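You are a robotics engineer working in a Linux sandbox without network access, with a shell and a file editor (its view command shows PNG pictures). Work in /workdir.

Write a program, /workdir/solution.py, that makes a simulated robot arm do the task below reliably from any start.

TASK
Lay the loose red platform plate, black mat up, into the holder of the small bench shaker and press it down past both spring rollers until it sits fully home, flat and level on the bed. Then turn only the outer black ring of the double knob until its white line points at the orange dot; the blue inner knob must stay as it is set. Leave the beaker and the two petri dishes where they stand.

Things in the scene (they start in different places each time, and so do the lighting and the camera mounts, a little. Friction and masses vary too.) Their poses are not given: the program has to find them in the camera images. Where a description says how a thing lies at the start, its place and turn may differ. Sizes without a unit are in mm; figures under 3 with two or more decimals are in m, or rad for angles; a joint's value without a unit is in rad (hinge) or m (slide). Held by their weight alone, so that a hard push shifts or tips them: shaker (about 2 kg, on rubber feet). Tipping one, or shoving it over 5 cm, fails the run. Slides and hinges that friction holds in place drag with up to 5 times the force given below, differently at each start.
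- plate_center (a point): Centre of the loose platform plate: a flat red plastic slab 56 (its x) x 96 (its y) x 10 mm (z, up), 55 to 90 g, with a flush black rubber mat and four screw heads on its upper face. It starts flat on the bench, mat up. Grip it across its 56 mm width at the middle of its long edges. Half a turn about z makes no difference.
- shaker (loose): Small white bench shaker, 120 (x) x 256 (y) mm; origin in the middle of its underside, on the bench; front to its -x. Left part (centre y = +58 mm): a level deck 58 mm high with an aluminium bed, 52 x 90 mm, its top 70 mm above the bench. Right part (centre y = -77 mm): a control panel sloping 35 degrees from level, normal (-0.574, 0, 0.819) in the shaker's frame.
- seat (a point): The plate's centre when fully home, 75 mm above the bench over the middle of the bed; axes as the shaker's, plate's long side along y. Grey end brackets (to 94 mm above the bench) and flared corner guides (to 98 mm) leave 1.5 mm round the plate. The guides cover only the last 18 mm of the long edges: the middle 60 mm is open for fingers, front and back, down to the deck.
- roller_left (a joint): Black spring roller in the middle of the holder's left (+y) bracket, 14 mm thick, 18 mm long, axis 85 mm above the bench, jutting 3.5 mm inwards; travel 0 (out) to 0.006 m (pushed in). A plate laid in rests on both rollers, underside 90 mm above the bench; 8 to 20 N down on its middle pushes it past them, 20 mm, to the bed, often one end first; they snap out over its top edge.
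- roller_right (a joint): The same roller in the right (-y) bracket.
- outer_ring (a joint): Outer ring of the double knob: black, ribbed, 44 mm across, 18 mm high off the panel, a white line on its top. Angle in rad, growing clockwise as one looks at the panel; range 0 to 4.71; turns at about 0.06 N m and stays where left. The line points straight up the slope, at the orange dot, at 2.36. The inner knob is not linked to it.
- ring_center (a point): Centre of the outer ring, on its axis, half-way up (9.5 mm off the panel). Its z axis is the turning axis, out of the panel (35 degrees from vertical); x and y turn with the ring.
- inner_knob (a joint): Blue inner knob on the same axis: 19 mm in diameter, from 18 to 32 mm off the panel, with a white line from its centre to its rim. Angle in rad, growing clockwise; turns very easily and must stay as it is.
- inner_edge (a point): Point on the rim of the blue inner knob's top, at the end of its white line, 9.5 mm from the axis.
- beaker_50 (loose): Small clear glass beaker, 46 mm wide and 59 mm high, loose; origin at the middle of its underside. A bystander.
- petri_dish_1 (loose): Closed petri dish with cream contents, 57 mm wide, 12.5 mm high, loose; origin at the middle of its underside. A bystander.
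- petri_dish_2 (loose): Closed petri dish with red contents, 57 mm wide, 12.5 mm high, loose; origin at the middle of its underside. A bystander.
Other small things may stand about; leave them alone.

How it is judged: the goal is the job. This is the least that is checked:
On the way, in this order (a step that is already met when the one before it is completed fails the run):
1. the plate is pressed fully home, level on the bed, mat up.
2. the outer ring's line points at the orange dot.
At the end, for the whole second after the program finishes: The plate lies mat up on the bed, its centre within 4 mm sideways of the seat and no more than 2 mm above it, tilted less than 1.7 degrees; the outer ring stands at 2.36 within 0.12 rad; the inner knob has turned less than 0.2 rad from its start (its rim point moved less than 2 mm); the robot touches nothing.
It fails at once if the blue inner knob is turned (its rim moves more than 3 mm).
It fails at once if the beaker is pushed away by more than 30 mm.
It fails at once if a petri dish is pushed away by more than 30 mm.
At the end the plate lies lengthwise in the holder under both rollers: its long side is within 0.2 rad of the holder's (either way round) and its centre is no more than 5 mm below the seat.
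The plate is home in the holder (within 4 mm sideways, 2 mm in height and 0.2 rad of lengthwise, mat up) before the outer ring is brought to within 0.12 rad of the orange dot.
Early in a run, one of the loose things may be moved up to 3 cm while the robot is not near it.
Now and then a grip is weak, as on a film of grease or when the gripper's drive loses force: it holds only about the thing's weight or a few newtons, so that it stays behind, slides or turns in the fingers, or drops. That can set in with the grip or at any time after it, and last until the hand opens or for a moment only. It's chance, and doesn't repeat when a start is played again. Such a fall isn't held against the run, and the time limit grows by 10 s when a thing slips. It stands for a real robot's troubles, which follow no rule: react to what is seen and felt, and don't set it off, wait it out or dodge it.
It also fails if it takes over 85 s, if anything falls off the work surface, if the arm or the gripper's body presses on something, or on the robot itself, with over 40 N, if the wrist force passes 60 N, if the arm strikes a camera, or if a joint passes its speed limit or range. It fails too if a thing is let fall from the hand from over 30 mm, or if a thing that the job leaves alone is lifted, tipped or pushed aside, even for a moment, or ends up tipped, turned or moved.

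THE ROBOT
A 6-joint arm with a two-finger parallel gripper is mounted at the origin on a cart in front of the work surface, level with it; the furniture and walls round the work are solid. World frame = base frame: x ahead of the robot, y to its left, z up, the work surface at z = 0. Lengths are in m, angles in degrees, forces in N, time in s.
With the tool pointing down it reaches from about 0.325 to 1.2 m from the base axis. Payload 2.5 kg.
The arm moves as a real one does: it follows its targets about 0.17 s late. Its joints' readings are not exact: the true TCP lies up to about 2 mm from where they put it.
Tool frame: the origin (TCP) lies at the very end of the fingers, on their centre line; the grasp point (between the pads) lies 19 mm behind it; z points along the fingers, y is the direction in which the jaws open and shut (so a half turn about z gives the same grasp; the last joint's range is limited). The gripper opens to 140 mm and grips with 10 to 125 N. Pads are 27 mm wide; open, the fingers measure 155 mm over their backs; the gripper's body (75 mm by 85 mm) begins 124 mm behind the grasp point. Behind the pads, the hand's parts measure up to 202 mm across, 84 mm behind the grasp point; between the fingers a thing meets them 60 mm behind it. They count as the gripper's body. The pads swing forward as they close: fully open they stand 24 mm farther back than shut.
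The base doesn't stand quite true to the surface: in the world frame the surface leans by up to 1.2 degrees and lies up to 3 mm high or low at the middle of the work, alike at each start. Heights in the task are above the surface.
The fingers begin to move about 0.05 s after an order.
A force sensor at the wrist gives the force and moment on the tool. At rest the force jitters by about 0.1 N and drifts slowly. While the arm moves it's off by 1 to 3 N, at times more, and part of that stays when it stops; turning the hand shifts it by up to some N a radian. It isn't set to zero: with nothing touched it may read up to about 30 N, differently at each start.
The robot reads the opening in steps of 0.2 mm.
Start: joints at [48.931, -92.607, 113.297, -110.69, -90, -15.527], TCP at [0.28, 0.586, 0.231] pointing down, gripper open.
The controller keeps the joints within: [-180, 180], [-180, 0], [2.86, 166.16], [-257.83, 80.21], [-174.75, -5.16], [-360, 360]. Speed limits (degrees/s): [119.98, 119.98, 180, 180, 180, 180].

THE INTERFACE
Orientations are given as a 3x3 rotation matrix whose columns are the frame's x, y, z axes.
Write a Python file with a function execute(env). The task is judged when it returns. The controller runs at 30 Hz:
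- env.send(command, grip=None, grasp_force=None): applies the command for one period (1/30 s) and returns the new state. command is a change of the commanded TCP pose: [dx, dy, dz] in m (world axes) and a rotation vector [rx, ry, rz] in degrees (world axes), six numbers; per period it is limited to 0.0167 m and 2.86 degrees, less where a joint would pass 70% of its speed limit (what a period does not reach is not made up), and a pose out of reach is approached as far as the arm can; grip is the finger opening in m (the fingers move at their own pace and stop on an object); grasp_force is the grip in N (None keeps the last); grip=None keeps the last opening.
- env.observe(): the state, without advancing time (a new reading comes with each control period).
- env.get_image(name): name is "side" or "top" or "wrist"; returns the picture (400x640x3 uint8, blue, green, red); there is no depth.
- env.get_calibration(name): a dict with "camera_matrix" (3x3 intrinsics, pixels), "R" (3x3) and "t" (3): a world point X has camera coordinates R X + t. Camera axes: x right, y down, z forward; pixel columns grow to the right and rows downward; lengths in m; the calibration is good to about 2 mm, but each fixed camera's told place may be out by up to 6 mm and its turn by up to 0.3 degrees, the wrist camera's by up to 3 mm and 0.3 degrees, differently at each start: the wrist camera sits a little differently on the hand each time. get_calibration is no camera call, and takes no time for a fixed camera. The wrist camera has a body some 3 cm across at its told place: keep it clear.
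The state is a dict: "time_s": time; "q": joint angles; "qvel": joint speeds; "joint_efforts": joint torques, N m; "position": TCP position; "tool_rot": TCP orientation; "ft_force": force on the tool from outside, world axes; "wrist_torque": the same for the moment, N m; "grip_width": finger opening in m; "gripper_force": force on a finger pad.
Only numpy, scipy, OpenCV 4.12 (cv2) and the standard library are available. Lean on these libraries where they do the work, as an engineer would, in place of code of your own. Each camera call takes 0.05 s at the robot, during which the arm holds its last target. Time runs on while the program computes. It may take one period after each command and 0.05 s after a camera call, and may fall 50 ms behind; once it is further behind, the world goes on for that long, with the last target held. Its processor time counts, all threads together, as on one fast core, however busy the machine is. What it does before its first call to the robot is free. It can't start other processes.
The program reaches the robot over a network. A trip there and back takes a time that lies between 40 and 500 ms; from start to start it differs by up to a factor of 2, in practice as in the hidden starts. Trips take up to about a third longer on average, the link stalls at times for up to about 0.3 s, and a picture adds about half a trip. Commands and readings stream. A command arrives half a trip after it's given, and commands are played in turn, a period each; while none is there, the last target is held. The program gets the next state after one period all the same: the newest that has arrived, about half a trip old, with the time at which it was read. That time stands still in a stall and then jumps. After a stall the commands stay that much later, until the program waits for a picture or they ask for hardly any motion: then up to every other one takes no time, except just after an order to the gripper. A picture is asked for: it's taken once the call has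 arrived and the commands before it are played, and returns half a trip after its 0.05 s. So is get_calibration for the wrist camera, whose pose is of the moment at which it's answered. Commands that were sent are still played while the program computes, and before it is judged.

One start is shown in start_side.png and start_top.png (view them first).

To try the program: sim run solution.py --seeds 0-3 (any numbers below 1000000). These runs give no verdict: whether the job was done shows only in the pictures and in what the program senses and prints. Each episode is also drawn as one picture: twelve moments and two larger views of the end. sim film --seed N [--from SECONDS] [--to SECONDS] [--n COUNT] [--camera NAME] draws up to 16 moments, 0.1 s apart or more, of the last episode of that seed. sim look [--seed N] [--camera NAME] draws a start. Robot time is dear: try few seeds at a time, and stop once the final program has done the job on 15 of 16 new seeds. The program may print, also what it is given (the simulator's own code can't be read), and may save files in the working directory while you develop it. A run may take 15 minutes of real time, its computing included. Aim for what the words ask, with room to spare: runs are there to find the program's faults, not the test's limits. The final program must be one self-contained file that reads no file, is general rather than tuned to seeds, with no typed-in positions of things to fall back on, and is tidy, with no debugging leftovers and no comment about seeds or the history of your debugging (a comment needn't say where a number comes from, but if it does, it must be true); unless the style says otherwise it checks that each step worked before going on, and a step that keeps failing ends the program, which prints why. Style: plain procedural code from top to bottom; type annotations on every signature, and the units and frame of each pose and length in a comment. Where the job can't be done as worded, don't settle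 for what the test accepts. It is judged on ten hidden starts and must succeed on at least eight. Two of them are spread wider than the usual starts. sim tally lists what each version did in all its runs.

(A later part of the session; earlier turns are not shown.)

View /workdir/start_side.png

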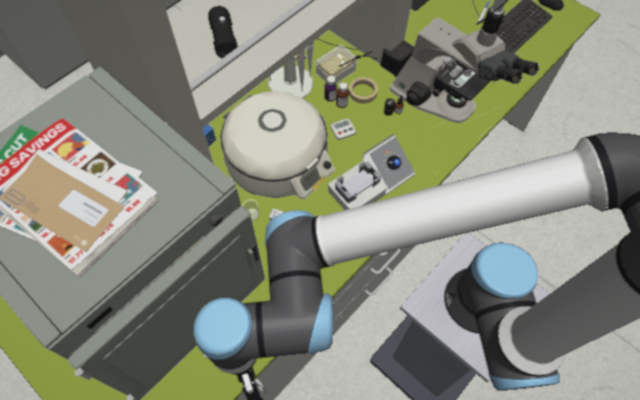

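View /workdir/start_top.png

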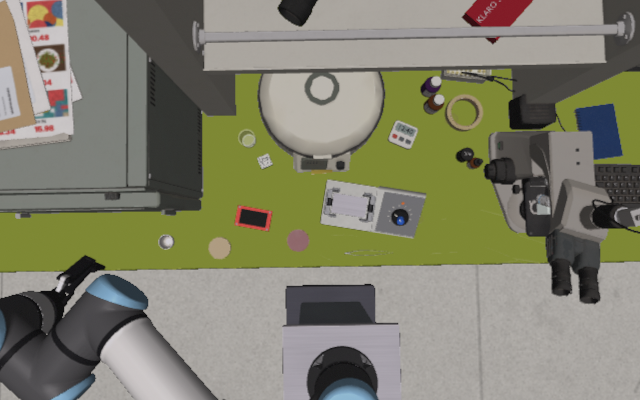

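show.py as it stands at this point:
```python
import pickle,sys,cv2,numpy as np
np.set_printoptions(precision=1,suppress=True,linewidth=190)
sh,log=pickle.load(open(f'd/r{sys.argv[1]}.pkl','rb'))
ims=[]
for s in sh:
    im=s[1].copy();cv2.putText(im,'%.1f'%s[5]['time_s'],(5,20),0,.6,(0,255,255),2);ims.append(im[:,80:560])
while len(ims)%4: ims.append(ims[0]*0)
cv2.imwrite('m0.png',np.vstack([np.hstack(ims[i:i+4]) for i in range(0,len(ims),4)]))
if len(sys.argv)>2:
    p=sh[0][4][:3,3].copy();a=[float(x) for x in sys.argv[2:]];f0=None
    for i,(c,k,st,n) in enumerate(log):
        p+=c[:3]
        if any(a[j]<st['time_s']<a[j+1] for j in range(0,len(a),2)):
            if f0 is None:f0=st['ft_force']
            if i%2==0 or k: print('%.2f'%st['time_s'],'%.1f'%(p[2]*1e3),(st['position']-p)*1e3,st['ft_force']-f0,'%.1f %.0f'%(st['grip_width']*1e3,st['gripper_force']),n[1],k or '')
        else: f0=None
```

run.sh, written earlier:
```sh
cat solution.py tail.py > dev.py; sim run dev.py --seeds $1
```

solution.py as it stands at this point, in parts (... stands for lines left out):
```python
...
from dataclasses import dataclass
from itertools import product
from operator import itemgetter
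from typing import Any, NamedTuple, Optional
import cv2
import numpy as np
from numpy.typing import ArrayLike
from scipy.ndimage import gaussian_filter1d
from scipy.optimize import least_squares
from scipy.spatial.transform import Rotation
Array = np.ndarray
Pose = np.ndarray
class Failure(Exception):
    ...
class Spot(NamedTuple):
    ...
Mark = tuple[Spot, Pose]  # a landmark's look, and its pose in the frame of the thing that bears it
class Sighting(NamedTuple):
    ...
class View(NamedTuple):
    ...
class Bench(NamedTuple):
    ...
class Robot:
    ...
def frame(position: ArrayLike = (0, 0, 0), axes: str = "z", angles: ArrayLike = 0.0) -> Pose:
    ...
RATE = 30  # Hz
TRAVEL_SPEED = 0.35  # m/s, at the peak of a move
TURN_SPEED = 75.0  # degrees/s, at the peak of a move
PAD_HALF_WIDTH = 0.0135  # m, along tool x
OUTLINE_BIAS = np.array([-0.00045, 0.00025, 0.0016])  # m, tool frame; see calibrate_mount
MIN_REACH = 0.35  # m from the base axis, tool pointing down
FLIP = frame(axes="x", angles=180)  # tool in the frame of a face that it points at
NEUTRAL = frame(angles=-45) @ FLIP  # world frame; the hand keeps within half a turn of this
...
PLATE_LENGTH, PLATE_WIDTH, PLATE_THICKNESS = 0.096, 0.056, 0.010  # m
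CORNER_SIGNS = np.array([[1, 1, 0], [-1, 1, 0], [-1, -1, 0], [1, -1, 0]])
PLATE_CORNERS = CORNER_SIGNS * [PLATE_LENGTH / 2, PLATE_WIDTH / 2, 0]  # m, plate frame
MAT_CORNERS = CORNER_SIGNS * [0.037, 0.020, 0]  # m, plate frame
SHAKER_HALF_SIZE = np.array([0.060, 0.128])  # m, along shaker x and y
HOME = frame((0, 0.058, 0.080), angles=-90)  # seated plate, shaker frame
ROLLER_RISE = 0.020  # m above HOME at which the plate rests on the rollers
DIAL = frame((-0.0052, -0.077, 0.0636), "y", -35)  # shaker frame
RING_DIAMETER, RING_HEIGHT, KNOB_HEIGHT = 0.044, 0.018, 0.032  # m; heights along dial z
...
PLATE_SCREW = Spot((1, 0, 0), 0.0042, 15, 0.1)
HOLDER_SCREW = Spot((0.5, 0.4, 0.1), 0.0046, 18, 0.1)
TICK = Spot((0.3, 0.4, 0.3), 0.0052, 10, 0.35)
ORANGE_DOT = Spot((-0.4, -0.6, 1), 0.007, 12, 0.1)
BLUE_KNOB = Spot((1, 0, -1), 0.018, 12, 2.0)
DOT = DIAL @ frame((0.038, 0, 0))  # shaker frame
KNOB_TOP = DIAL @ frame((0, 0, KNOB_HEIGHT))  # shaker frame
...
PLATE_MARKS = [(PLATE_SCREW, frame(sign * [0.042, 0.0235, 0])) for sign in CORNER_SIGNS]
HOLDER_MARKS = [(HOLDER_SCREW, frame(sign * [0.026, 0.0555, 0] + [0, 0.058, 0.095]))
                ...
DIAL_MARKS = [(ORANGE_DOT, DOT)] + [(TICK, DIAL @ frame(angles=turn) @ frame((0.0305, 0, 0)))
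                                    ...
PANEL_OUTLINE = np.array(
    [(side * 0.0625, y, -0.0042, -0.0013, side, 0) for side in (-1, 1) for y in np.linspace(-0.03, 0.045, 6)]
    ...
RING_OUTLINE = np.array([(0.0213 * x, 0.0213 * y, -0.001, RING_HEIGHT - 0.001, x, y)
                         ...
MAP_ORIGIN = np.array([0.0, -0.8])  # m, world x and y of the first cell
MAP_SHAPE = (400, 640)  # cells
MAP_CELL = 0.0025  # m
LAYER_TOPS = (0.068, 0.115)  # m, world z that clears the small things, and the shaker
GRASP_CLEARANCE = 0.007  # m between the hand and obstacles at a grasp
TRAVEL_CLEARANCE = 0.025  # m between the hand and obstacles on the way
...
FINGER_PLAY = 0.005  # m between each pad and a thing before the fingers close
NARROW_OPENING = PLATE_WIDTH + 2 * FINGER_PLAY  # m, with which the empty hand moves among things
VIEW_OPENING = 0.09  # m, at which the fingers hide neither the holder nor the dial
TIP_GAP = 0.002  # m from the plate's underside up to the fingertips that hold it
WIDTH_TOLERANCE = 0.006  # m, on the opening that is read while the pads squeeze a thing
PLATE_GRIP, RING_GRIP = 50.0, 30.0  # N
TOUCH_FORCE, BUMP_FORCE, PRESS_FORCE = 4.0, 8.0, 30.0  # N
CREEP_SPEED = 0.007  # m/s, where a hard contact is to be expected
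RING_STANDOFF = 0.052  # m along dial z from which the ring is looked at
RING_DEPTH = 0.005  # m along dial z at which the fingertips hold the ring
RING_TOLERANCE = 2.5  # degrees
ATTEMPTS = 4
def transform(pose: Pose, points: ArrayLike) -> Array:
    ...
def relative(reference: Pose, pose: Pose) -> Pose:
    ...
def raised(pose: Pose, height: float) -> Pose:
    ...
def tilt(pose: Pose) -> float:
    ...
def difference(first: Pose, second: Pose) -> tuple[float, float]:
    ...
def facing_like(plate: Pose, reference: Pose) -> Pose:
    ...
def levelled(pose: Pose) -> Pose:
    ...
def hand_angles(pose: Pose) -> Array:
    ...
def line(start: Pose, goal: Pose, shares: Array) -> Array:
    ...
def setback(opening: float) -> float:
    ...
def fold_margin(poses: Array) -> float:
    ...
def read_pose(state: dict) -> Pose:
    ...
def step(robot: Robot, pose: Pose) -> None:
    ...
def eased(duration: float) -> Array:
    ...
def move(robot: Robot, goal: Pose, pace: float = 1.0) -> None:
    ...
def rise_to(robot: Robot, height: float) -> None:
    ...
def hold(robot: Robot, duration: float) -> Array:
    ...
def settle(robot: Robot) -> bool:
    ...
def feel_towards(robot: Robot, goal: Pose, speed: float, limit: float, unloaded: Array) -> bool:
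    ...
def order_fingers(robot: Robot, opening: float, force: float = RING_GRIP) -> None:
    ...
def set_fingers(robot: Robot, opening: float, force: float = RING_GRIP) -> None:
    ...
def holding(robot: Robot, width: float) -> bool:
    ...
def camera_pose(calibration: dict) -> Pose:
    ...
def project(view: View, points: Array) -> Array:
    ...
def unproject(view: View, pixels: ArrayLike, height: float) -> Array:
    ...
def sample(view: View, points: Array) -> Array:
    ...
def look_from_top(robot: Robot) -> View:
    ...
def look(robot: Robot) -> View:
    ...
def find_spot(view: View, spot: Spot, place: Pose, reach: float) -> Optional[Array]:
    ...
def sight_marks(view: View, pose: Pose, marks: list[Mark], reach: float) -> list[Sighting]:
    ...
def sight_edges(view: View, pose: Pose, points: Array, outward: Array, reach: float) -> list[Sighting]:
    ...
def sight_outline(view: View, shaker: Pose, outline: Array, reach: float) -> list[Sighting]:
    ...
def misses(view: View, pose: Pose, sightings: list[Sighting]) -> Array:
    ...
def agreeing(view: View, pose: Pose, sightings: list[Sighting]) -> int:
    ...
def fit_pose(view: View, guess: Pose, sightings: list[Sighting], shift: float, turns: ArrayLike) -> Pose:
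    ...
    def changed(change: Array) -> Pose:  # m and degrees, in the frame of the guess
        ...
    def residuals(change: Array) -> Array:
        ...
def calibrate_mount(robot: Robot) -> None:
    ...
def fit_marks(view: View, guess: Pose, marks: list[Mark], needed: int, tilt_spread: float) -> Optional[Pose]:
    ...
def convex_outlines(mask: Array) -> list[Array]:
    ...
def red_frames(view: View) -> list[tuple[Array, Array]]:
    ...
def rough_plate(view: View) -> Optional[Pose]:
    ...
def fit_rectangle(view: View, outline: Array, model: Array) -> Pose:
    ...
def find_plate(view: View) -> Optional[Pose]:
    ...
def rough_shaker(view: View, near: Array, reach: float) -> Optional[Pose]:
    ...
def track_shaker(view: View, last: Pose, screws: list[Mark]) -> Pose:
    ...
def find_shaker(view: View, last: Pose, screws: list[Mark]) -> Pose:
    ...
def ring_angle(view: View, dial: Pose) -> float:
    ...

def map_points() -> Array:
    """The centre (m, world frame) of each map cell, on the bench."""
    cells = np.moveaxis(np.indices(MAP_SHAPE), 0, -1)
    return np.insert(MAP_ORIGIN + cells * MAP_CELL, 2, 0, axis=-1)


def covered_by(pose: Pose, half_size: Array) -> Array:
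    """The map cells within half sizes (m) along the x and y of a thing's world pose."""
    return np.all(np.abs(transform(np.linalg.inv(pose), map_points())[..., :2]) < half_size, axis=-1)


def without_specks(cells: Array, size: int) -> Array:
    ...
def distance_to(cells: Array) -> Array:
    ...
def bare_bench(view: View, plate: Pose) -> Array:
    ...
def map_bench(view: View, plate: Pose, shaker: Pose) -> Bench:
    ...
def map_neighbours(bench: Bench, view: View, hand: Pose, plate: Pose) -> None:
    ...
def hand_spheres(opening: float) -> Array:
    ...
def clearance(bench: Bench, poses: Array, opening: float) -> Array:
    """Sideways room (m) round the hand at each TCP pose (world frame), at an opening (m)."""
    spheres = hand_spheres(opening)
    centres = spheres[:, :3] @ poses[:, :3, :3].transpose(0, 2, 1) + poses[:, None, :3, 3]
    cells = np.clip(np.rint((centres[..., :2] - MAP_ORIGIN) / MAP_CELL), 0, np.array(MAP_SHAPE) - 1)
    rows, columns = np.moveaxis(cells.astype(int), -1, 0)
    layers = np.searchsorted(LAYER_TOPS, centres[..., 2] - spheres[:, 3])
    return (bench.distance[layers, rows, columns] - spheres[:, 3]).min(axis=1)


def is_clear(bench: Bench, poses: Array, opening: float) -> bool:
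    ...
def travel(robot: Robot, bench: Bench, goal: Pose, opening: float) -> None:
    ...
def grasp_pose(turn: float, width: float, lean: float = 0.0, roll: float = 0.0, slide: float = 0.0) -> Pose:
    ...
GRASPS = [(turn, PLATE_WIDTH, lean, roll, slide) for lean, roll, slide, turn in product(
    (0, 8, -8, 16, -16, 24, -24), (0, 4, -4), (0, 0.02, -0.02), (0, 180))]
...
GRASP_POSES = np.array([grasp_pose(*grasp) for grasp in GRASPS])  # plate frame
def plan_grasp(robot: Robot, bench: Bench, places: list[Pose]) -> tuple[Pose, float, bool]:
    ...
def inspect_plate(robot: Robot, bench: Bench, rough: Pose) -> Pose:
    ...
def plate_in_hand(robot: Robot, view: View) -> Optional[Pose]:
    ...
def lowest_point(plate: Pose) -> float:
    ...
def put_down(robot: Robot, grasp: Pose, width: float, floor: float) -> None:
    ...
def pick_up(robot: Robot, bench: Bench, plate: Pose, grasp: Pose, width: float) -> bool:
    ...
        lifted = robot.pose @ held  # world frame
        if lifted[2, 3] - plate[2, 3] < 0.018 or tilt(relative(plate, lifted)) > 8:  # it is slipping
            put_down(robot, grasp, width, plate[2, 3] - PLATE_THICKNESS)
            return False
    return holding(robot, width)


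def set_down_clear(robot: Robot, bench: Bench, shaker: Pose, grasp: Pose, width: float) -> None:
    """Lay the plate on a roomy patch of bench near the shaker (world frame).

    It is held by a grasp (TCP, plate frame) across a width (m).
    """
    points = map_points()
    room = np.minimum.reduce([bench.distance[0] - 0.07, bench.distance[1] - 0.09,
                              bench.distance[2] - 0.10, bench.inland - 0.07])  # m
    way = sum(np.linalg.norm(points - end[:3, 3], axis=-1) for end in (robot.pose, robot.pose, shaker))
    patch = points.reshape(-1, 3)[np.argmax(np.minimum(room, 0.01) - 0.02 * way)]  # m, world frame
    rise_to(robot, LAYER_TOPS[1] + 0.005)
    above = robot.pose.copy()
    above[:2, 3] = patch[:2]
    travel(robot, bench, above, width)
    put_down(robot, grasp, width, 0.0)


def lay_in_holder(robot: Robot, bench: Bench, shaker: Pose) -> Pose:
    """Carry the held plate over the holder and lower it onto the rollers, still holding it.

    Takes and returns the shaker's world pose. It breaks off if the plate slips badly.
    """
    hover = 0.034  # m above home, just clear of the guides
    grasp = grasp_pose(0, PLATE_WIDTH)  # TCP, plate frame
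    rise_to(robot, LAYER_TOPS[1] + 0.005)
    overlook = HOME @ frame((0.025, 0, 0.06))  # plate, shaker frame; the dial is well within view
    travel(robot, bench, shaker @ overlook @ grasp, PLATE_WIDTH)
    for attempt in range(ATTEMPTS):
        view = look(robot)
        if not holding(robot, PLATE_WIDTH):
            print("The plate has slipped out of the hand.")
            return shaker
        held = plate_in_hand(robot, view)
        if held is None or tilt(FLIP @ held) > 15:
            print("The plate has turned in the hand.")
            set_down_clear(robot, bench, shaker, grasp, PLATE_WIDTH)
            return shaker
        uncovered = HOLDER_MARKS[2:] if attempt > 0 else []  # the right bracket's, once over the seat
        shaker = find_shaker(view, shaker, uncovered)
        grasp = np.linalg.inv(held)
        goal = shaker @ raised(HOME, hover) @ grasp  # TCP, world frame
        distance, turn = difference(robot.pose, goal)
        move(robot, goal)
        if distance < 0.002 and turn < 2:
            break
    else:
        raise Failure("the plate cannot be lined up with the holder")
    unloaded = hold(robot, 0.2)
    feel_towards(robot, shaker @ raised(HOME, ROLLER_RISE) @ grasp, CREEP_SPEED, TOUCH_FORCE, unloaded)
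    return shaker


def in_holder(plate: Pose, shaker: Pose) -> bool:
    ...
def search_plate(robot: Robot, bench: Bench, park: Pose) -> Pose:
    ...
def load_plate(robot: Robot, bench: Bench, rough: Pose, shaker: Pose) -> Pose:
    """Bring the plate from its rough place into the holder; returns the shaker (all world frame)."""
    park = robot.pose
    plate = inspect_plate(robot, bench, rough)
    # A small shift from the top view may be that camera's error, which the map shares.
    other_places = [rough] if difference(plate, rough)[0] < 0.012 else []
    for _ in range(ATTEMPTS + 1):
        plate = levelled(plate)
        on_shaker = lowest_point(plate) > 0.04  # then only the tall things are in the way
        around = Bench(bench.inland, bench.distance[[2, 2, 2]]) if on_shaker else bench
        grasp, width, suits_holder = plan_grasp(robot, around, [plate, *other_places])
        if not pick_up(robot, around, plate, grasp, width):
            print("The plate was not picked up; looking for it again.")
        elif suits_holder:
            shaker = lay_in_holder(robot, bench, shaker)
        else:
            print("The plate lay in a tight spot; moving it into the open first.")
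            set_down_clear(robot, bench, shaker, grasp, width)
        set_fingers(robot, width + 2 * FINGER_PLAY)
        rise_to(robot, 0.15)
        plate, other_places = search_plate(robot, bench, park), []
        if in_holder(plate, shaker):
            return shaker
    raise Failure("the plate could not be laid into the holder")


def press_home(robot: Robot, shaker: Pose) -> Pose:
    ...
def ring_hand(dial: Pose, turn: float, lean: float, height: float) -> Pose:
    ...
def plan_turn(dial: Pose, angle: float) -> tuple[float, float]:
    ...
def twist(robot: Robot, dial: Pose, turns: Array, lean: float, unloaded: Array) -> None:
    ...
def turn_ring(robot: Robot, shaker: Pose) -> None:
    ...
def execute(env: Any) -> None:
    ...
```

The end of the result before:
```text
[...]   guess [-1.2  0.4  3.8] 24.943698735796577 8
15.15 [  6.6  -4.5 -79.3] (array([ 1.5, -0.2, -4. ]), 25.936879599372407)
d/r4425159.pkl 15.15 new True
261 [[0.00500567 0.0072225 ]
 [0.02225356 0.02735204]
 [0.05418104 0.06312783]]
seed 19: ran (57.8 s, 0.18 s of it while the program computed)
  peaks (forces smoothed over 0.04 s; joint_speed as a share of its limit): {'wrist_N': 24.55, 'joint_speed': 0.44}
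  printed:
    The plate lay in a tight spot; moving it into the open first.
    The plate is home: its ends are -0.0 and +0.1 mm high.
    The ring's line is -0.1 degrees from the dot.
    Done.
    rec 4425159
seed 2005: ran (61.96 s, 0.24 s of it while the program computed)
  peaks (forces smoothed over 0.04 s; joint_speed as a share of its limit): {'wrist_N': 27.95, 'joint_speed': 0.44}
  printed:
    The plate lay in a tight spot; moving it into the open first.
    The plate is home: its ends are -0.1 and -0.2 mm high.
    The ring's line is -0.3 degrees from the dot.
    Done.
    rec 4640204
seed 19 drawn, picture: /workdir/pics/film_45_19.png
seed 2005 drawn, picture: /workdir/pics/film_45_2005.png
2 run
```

```bash
cd /workdir; sim tally | tail -1; python3 - <<'E'
import pickle,numpy as np,cv2
from solution import *
import v13
np.set_printoptions(precision=1,suppress=True)
T=[]
for key in('4425159','4640204'):
    sh,log=pickle.load(open(f'd/r{key}.pkl','rb'));print(key)
    for s in sh[2:8]:
        v=View(s[1].astype('f'),*s[2:4]);p=find_plate(v);print(' %.1f z=%.0f w=%.1f'%(s[5]['time_s'],s[4][2,3]*1e3,s[5]['grip_width']*1e3),hand_angles(s[4]),None if p is None else (relative(s[4],p)[:3,3]*1e3,round(tilt(p),1)),v13.find_plate(v) is not None);T.append(s[1][60:340,180:480])
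cv2.imwrite('z.png',np.vstack([np.hstack(T[:6]),np.hstack(T[6:])]))
E
```

View /workdir/z.png

```text
The program as it stands hasn't run.
4425159
 8.4 z=135 w=66.0 [  -0.    0. -155.] (array([ 87.1,  10.4, 122.9]), 1.9) True
 11.9 z=33 w=66.0 [  6.6  -4.5 -79.4] (array([ 3.6, -0.8, 21. ]), 0.7) True
 14.9 z=25 w=52.9 [  6.6  -4.5 -79.3] (array([-0.7, -0.3, -8. ]), 0.7) True
 16.6 z=120 w=52.2 [  6.6  -4.5 -79.3] (array([ 1.4, -0.2, -3.7]), 25.6) True
 22.4 z=150 w=66.0 [  6.6  -4.6 -79.3] (array([ 24. ,  -0.6, 136.3]), 0.6) True
 24.1 z=31 w=66.0 [ -0.    0.  -80.2] (array([ 0.3,  0.2, 19.6]), 0.9) True
4640204
 8.6 z=135 w=66.0 [  -0.    0. -150.] (array([ 89.8,  16.9, 124.2]), 1.0) True
 11.5 z=32 w=66.0 [  5.1  -6.2 -95.2] (array([-16.4,  -0.1,  23.9]), 0.8) True
 14.7 z=24 w=52.9 [  5.1  -6.2 -95.1] None False
 16.4 z=120 w=52.7 [  5.1  -6.2 -95.1] None False
 25.4 z=150 w=66.0 [  5.1  -6.2 -95.1] (array([  0.6,  -0.1, 140.7]), 0.4) True
 27.1 z=30 w=66.0 [ -0.    0.  -95.5] (array([ 0.6, -0.3, 19.3]), 0.8) True
```

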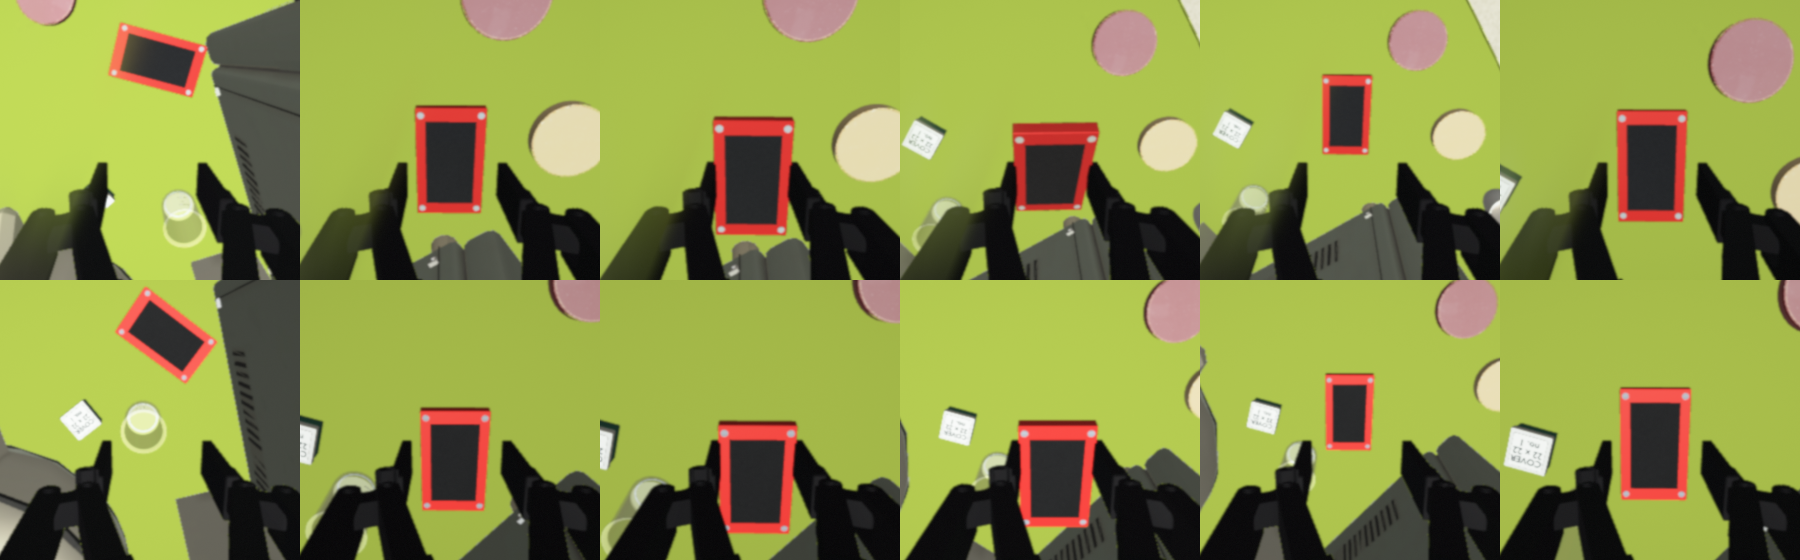

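```bash
cd /workdir; python3 show.py 4425159 15.0 16.2 | cut -c1-90; sim tally | tail -3
```

```text
15.21 26.4 [-0.1 -0.  -1. ] [0. 0. 0.] 52.9 50 move 
15.28 33.2 [-0.1 -0.  -7.9] [0.  0.1 0.1] 52.9 50 move 
15.35 45.1 [ -0.1  -0.  -19.8] [ 0.2  0.  -0.1] 52.9 50 move 
15.41 60.3 [ -0.2  -0.  -34.5] [-0.1  0.1 -0.9] 52.9 50 move 
15.47 76.9 [ -0.4  -0.1 -48.3] [-0.1  0.3 -1.9] 52.9 50 move 
15.55 93.0 [ -0.5  -0.2 -56.7] [  4.5   2.7 -15.4] 52.7 52 move 
15.61 106.8 [ -1.2  -0.5 -62.4] [  1.4  -0.  -15.1] 52.4 51 move 
15.68 116.4 [ -1.   -0.5 -57.6] [ 0.9 -2.2 -7.4] 52.4 51 move 
15.74 120.0 [ -0.4  -0.5 -48.1] [ 1.7 -8.5 -1.3] 52.2 51 move 
15.81 120.0 [ -0.5   3.5 -33.1] [ 0.3 -7.4 -0.3] 52.2 51 move 
15.88 120.0 [ -2.   13.4 -20. ] [ 0.2 -7.1 -0.1] 52.2 51 move 
15.95 120.0 [-4.  26.3 -9.4] [-0.1 -6.9  0.3] 52.2 50 move 
16.01 120.0 [-6.  37.9 -4.9] [ 0.1 -2.4 -0.3] 52.2 51 move 
16.08 120.0 [-6.9 42.8 -1.9] [0.8 2.7 0.7] 52.2 51 move 
16.15 120.0 [-6.2 38.3 -0.8] [-0.6  1.4 -0.5] 52.2 51 move 
version 13, solution.py: 16 runs, on seeds 2000-2015; peak wrist force 28 N, highest fall 19 mm, largest shift of a thing to be left alone 0 mm
version 14, dev.py: 2 runs, on seeds 19,2005; peak wrist force 28 N, highest fall 8 mm, largest shift of a thing to be left alone 0 mm
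The program as it stands hasn't run.
```

```bash
cd /workdir; cat > e12.py <<'E'
exec(open('ed.py').read())
rep("def covered_by(",'''def map_cells(points: Array) -> tuple[Array, Array]:
    """Rows and columns of the map cells under points (m, world frame)."""
    cells = np.clip(np.rint((points[..., :2] - MAP_ORIGIN) / MAP_CELL), 0, np.array(MAP_SHAPE) - 1)
    return cells[..., 0].astype(int), cells[..., 1].astype(int)


def covered_by(''')
rep("""    cells = np.clip(np.rint((centres[..., :2] - MAP_ORIGIN) / MAP_CELL), 0, np.array(MAP_SHAPE) - 1)
    rows, columns = np.moveaxis(cells.astype(int), -1, 0)
""","""    rows, columns = map_cells(centres)
""")
rep("def set_down_clear(",'''def ease_out(robot: Robot, bench: Bench, grasp: Pose, width: float) -> None:
    """Shift the held plate sideways off its neighbours, so that it cannot catch under one as it rises.

    It is held by a grasp (TCP, plate frame) across a width (m).
    """
    enough = 0.02  # m of room
    rim = np.linspace(PLATE_CORNERS, np.roll(PLATE_CORNERS, 1, axis=0), 9)  # m, plate frame
    shifts = [np.zeros(3)] + [enough * frame(angles=heading)[:3, 0] for heading in range(0, 360, 20)]
    poses = np.array([frame(shift) @ robot.pose for shift in shifts])  # TCP, world frame
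    room = [bench.distance[0][map_cells(transform(pose @ np.linalg.inv(grasp), rim))].min() for pose in poses]
    best = np.minimum(np.minimum(room, clearance(bench, poses, width)), enough).argmax()
    if best > 0:
        move(robot, poses[best], 0.5)


def set_down_clear(''')
rep("""            set_down_clear(robot, bench, shaker, grasp, width)
""","""            ease_out(robot, bench, grasp, width)
            set_down_clear(robot, bench, shaker, grasp, width)
""")
open('solution.py','w').write(s)
E
python3 e12.py; sh run.sh 19,30; python3 - <<'E'
import pickle,numpy as np
np.set_printoptions(precision=1,suppress=True)
for key in('4425159','4274046'):
    sh,log=pickle.load(open(f'd/r{key}.pkl','rb'))
    L=[(c,st) for c,k,st,n in log if 'ease_out' in n or 'set_down_clear' in n[:3] and 'put_down' not in n]
    F=np.array([st['ft_force'] for c,st in L]);print(key,'shift',sum(c[:3] for c,k,st,n in log if 'ease_out' in n)*1e3,'peak load',np.linalg.norm(F-F[0],axis=1).max())
E
sim tally | tail -2
```

```text
seed 19: ran (55.4 s, 0.2 s of it while the program computed)
  peaks (forces smoothed over 0.04 s; joint_speed as a share of its limit): {'wrist_N': 30.99, 'joint_speed': 0.44}
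  printed:
    The plate lay in a tight spot; moving it into the open first.
    The plate is home: its ends are -0.3 and -0.4 mm high.
    The ring's line is -0.1 degrees from the dot.
    Done.
    rec 4425159
seed 30: ran (57.12 s, 0.17 s of it while the program computed)
  peaks (forces smoothed over 0.04 s; joint_speed as a share of its limit): {'wrist_N': 26.25, 'joint_speed': 0.44}
  printed:
    The plate lay in a tight spot; moving it into the open first.
    The plate is home: its ends are +0.2 and +0.3 mm high.
    The ring's line is +0.4 degrees from the dot.
    Done.
    rec 4274046
seed 19 drawn, picture: /workdir/pics/film_47_19.png
seed 30 drawn, picture: /workdir/pics/film_47_30.png
2 run
4425159 shift [-10.  -17.3   0. ] peak load 1.229808688109084
4274046 shift [-10.  -17.3   0. ] peak load 1.0373240857472372
version 15, dev.py: 2 runs, on seeds 19,30; peak wrist force 31 N, highest fall 0 mm, largest shift of a thing to be left alone 0 mm
The program as it stands hasn't run.
```

```bash
cd /workdir; python3 - <<'E'
import ast,re
src=open('solution.py').read();t=ast.parse(src)
for n in ast.walk(t):
    if isinstance(n,ast.Lambda):print('lambda',n.lineno)
    if isinstance(n,ast.FunctionDef):
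        if n.returns is None or any(a.annotation is None for a in n.args.args):print('unannotated',n.name)
        if n.name!='execute' and len(re.findall(r'\b'+n.name+r'\b',src))<2:print('unused',n.name)
for c in set(re.findall(r'\b[A-Z][A-Z_]{2,}\b',src)):
    if len(re.findall(r'\b'+c+r'\b',src))<2:print('once',c)
print(max(map(len,src.split('\n'))),re.findall('seed|debug|open\(',src))
E
sim run solution.py --seeds 3000-3015 | grep -v drawn | sed 's/(forces.*limit)//'; sim tally | tail -1; python3 -c "
import cv2,glob,numpy as np
T=[]
for s in range(3000,3016):
    im=cv2.imread(sorted(glob.glob(f'pics/film_*_{s}.png'))[-1])[675:];t=np.hstack([im[100:380,40:480],im[90:370,700:1140]]).copy();cv2.putText(t,str(s),(5,20),0,.7,(255,255,255),2);T.append(t)
for k in(0,1):cv2.imwrite(f'm{k}.png',np.vstack([np.hstack(T[i:i+2]) for i in range(8*k,8*k+8,2)]))"
```

View /workdir/m0.png

View /workdir/m1.png

```text
once FILLED
once CC_STAT_AREA
once INTER_CUBIC
once RETR_EXTERNAL
once MORPH_OPEN
once CHAIN_APPROX_SIMPLE
once BORDER_REPLICATE
110 []
seed 3000: ran (41.28 s, 0.17 s of it while the program computed)
  peaks : {'wrist_N': 26.11, 'joint_speed': 0.44}
  printed:
    The plate is home: its ends are +0.4 and +0.8 mm high.
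    The ring's line is +0.2 degrees from the dot.
    Done.
seed 3001: ran (41.15 s, 0.12 s of it while the program computed)
  peaks : {'wrist_N': 26.7, 'joint_speed': 0.44}
  printed:
    The plate is home: its ends are +1.2 and +1.0 mm high.
    The ring's line is -0.5 degrees from the dot.
    Done.
seed 3002: ran (43.55 s, 0.17 s of it while the program computed)
  peaks : {'wrist_N': 26.04, 'joint_speed': 0.45}
  printed:
    The plate was not picked up; looking for it again.
    The plate is home: its ends are -1.4 and -1.2 mm high.
    The ring's line is +0.4 degrees from the dot.
    Done.
seed 3003: ran (56.91 s, 0.2 s of it while the program computed)
  peaks : {'wrist_N': 24.21, 'joint_speed': 0.46}
  printed:
    The plate lay in a tight spot; moving it into the open first.
    The plate is home: its ends are +0.1 and +0.3 mm high.
    The ring's line is +0.2 degrees from the dot.
    Done.
seed 3004: ran (38.99 s, 0.17 s of it while the program computed)
  peaks : {'wrist_N': 25.9, 'joint_speed': 0.44}
  printed:
    The plate is home: its ends are +0.2 and +0.2 mm high.
    The ring's line is +0.1 degrees from the dot.
    Done.
seed 3005: ran (41.11 s, 0.17 s of it while the program computed)
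  peaks : {'wrist_N': 26.48, 'joint_speed': 0.45}
  printed:
    The plate is home: its ends are +0.1 and +0.5 mm high.
    The ring's line is +0.2 degrees from the dot.
    Done.
seed 3006: ran (40.05 s, 0.16 s of it while the program computed)
  peaks : {'wrist_N': 29.6, 'joint_speed': 0.45}
  printed:
    The plate is home: its ends are +0.3 and +0.0 mm high.
    The ring's line is -0.5 degrees from the dot.
    Done.
seed 3007: ran (40.57 s, 0.17 s of it while the program computed)
  peaks : {'wrist_N': 23.5, 'joint_speed': 0.45}
  printed:
    The plate is home: its ends are -0.3 and -0.2 mm high.
    The ring's line is -0.1 degrees from the dot.
    Done.
seed 3008: ran (40.94 s, 0.13 s of it while the program computed)
  peaks : {'wrist_N': 23.14, 'joint_speed': 0.44}
  printed:
    The plate is home: its ends are +1.2 and +0.7 mm high.
    The ring's line is +0.1 degrees from the dot.
    Done.
seed 3009: ran (45.55 s, 0.18 s of it while the program computed)
  peaks : {'wrist_N': 23.5, 'joint_speed': 0.44}
  printed:
    The plate is home: its ends are +0.8 and +0.9 mm high.
    The ring's line is -0.3 degrees from the dot.
    Done.
seed 3010: ran (42.28 s, 0.09 s of it while the program computed)
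  peaks : {'wrist_N': 25.2, 'joint_speed': 0.45}
  printed:
    The plate is home: its ends are -0.0 and +0.0 mm high.
    The ring's line is +0.0 degrees from the dot.
    Done.
seed 3011: ran (38.06 s, 0.11 s of it while the program computed)
  peaks : {'wrist_N': 23.61, 'joint_speed': 0.44}
  printed:
    The plate is home: its ends are +0.3 and +0.3 mm high.
    The ring's line is +0.5 degrees from the dot.
    Done.
seed 3012: ran (44.78 s, 0.16 s of it while the program computed)
  peaks : {'wrist_N': 24.99, 'joint_speed': 0.44}
  printed:
    The plate was not picked up; looking for it again.
    The plate is home: its ends are +0.1 and +0.4 mm high.
    The ring's line is -0.2 degrees from the dot.
    Done.
seed 3013: ran (40.68 s, 0.09 s of it while the program computed)
  peaks : {'wrist_N': 27.74, 'joint_speed': 0.45}
  printed:
    The plate is home: its ends are -0.3 and -0.3 mm high.
    The ring's line is +0.2 degrees from the dot.
    Done.
seed 3014: ran (40.53 s, 0.17 s of it while the program computed)
  peaks : {'wrist_N': 25.34, 'joint_speed': 0.43}
  printed:
    The plate is home: its ends are +0.1 and -0.3 mm high.
    The ring's line is -0.2 degrees from the dot.
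    Done.
seed 3015: ran (41.08 s, 0.1 s of it while the program computed)
  peaks : {'wrist_N': 28.21, 'joint_speed': 0.45}
  printed:
    The plate is home: its ends are +0.6 and +0.7 mm high.
    The ring's line is +0.2 degrees from the dot.
    Done.
16 run
version 16, solution.py as it stands: 16 runs, on seeds 3000-3015; peak wrist force 30 N, highest fall 1 mm, largest shift of a thing to be left alone 0 mm
<stdin>:10: SyntaxWarning: invalid escape sequence '\('
```

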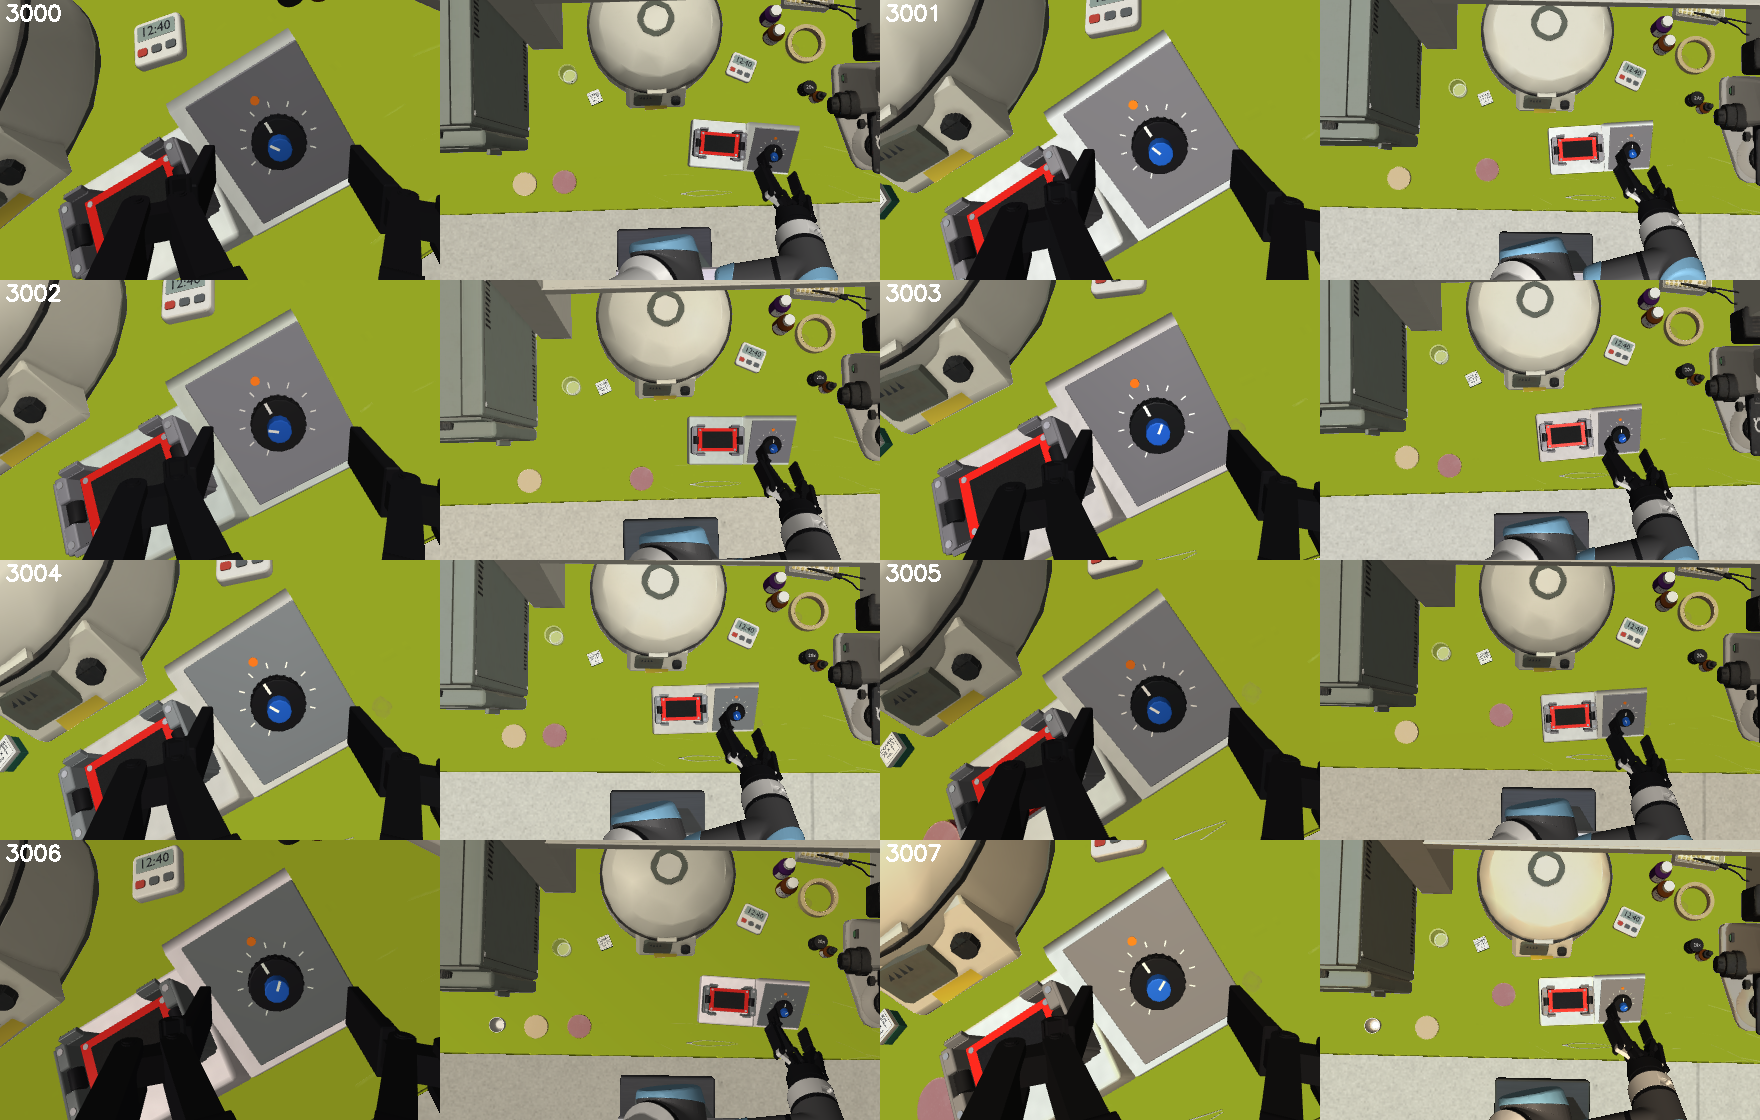

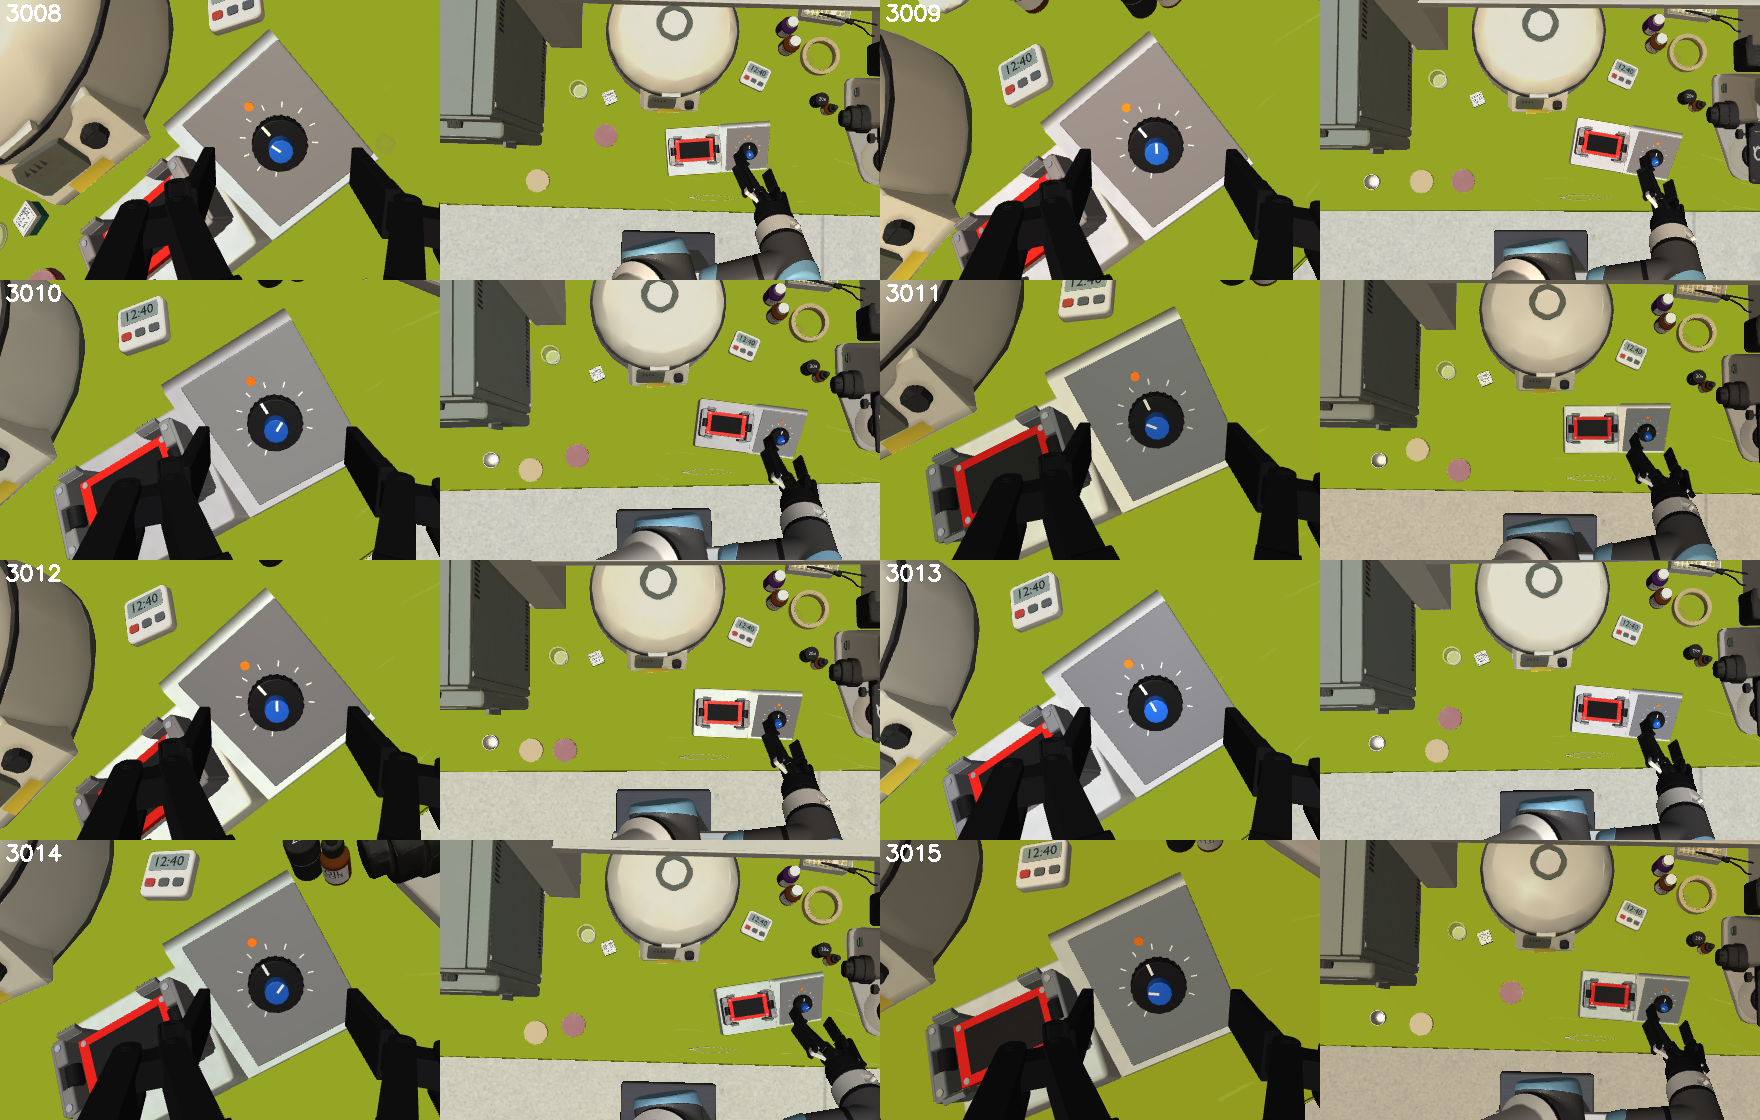

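```bash
cd /workdir; for s in 3002 3012; do f=$(sim film --seed $s --from 3 --to 11 --n 12 --camera wrist | awk '{print $2}'); cp $f f_$s.png; done; python3 -c "
import cv2,numpy as np
cv2.imwrite('m0.png',np.vstack([cv2.imread(f'f_{s}.png') for s in(3002,3012)]))"; mkdir -p dev_files; mv $(ls *.py *.sh *.txt g_*.png f_*.png m.png m1.png z.png| grep -v '^solution.py$') d tops dev_files/; ls; sim tally | tail -1
```

View /workdir/m0.png

```text
dev_files
m0.png
pics
solution.py
start_side.png
start_top.png
version 16, solution.py as it stands: 16 runs, on seeds 3000-3015; peak wrist force 30 N, highest fall 1 mm, largest shift of a thing to be left alone 0 mm
```

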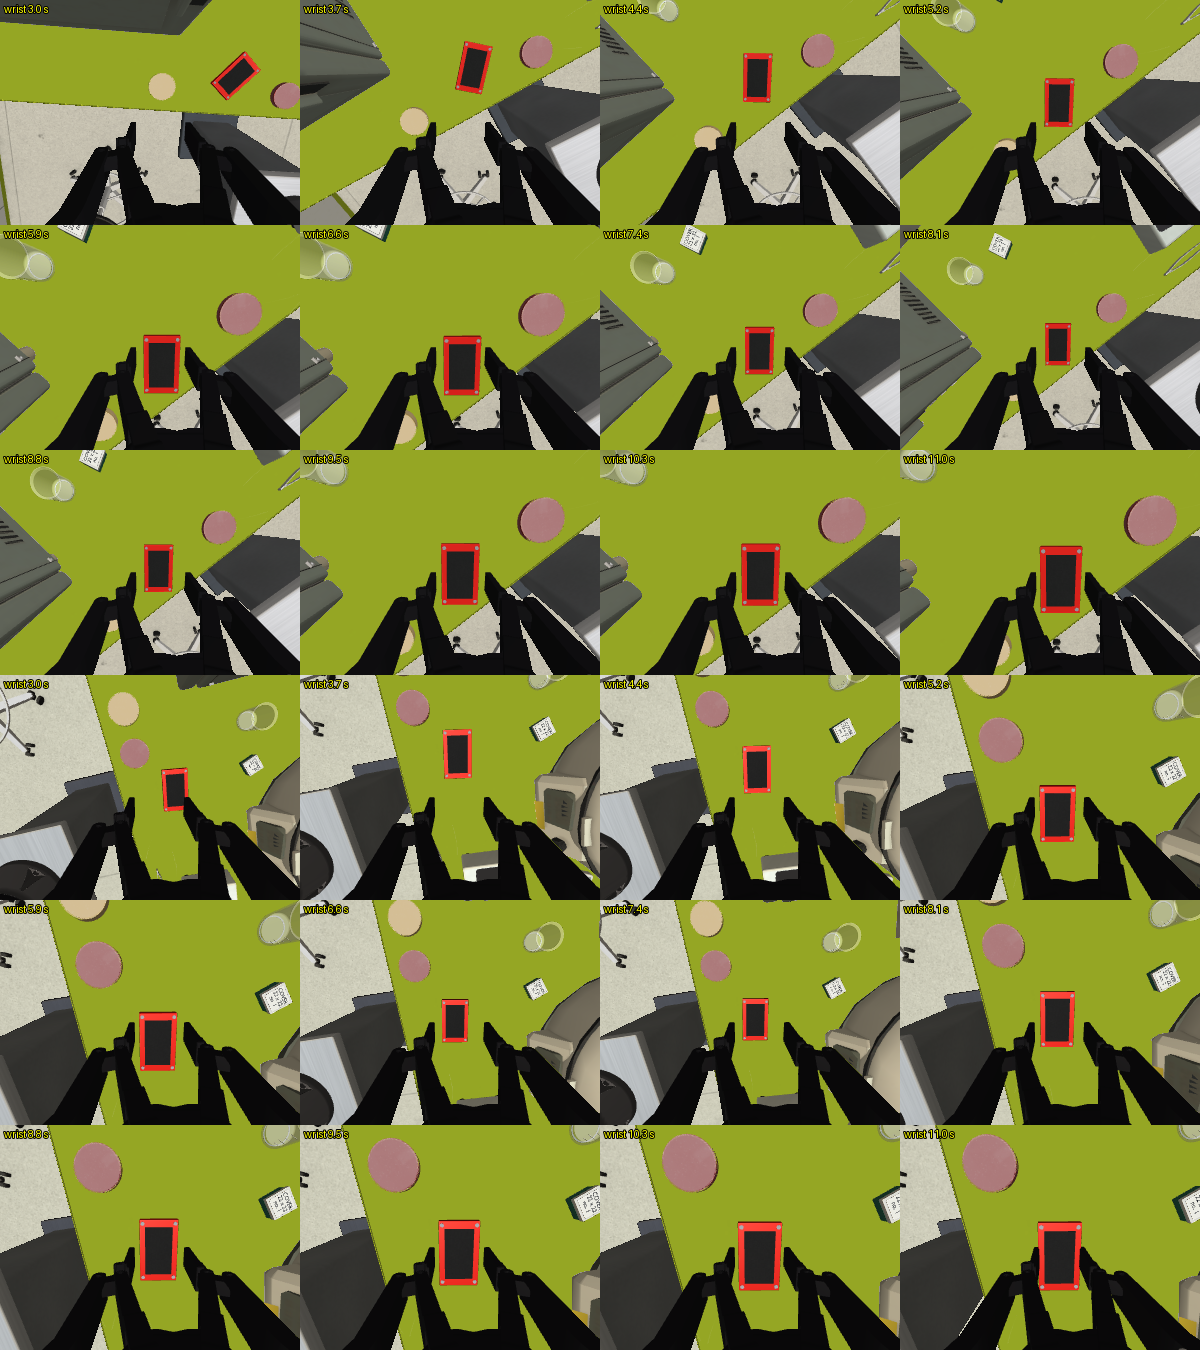

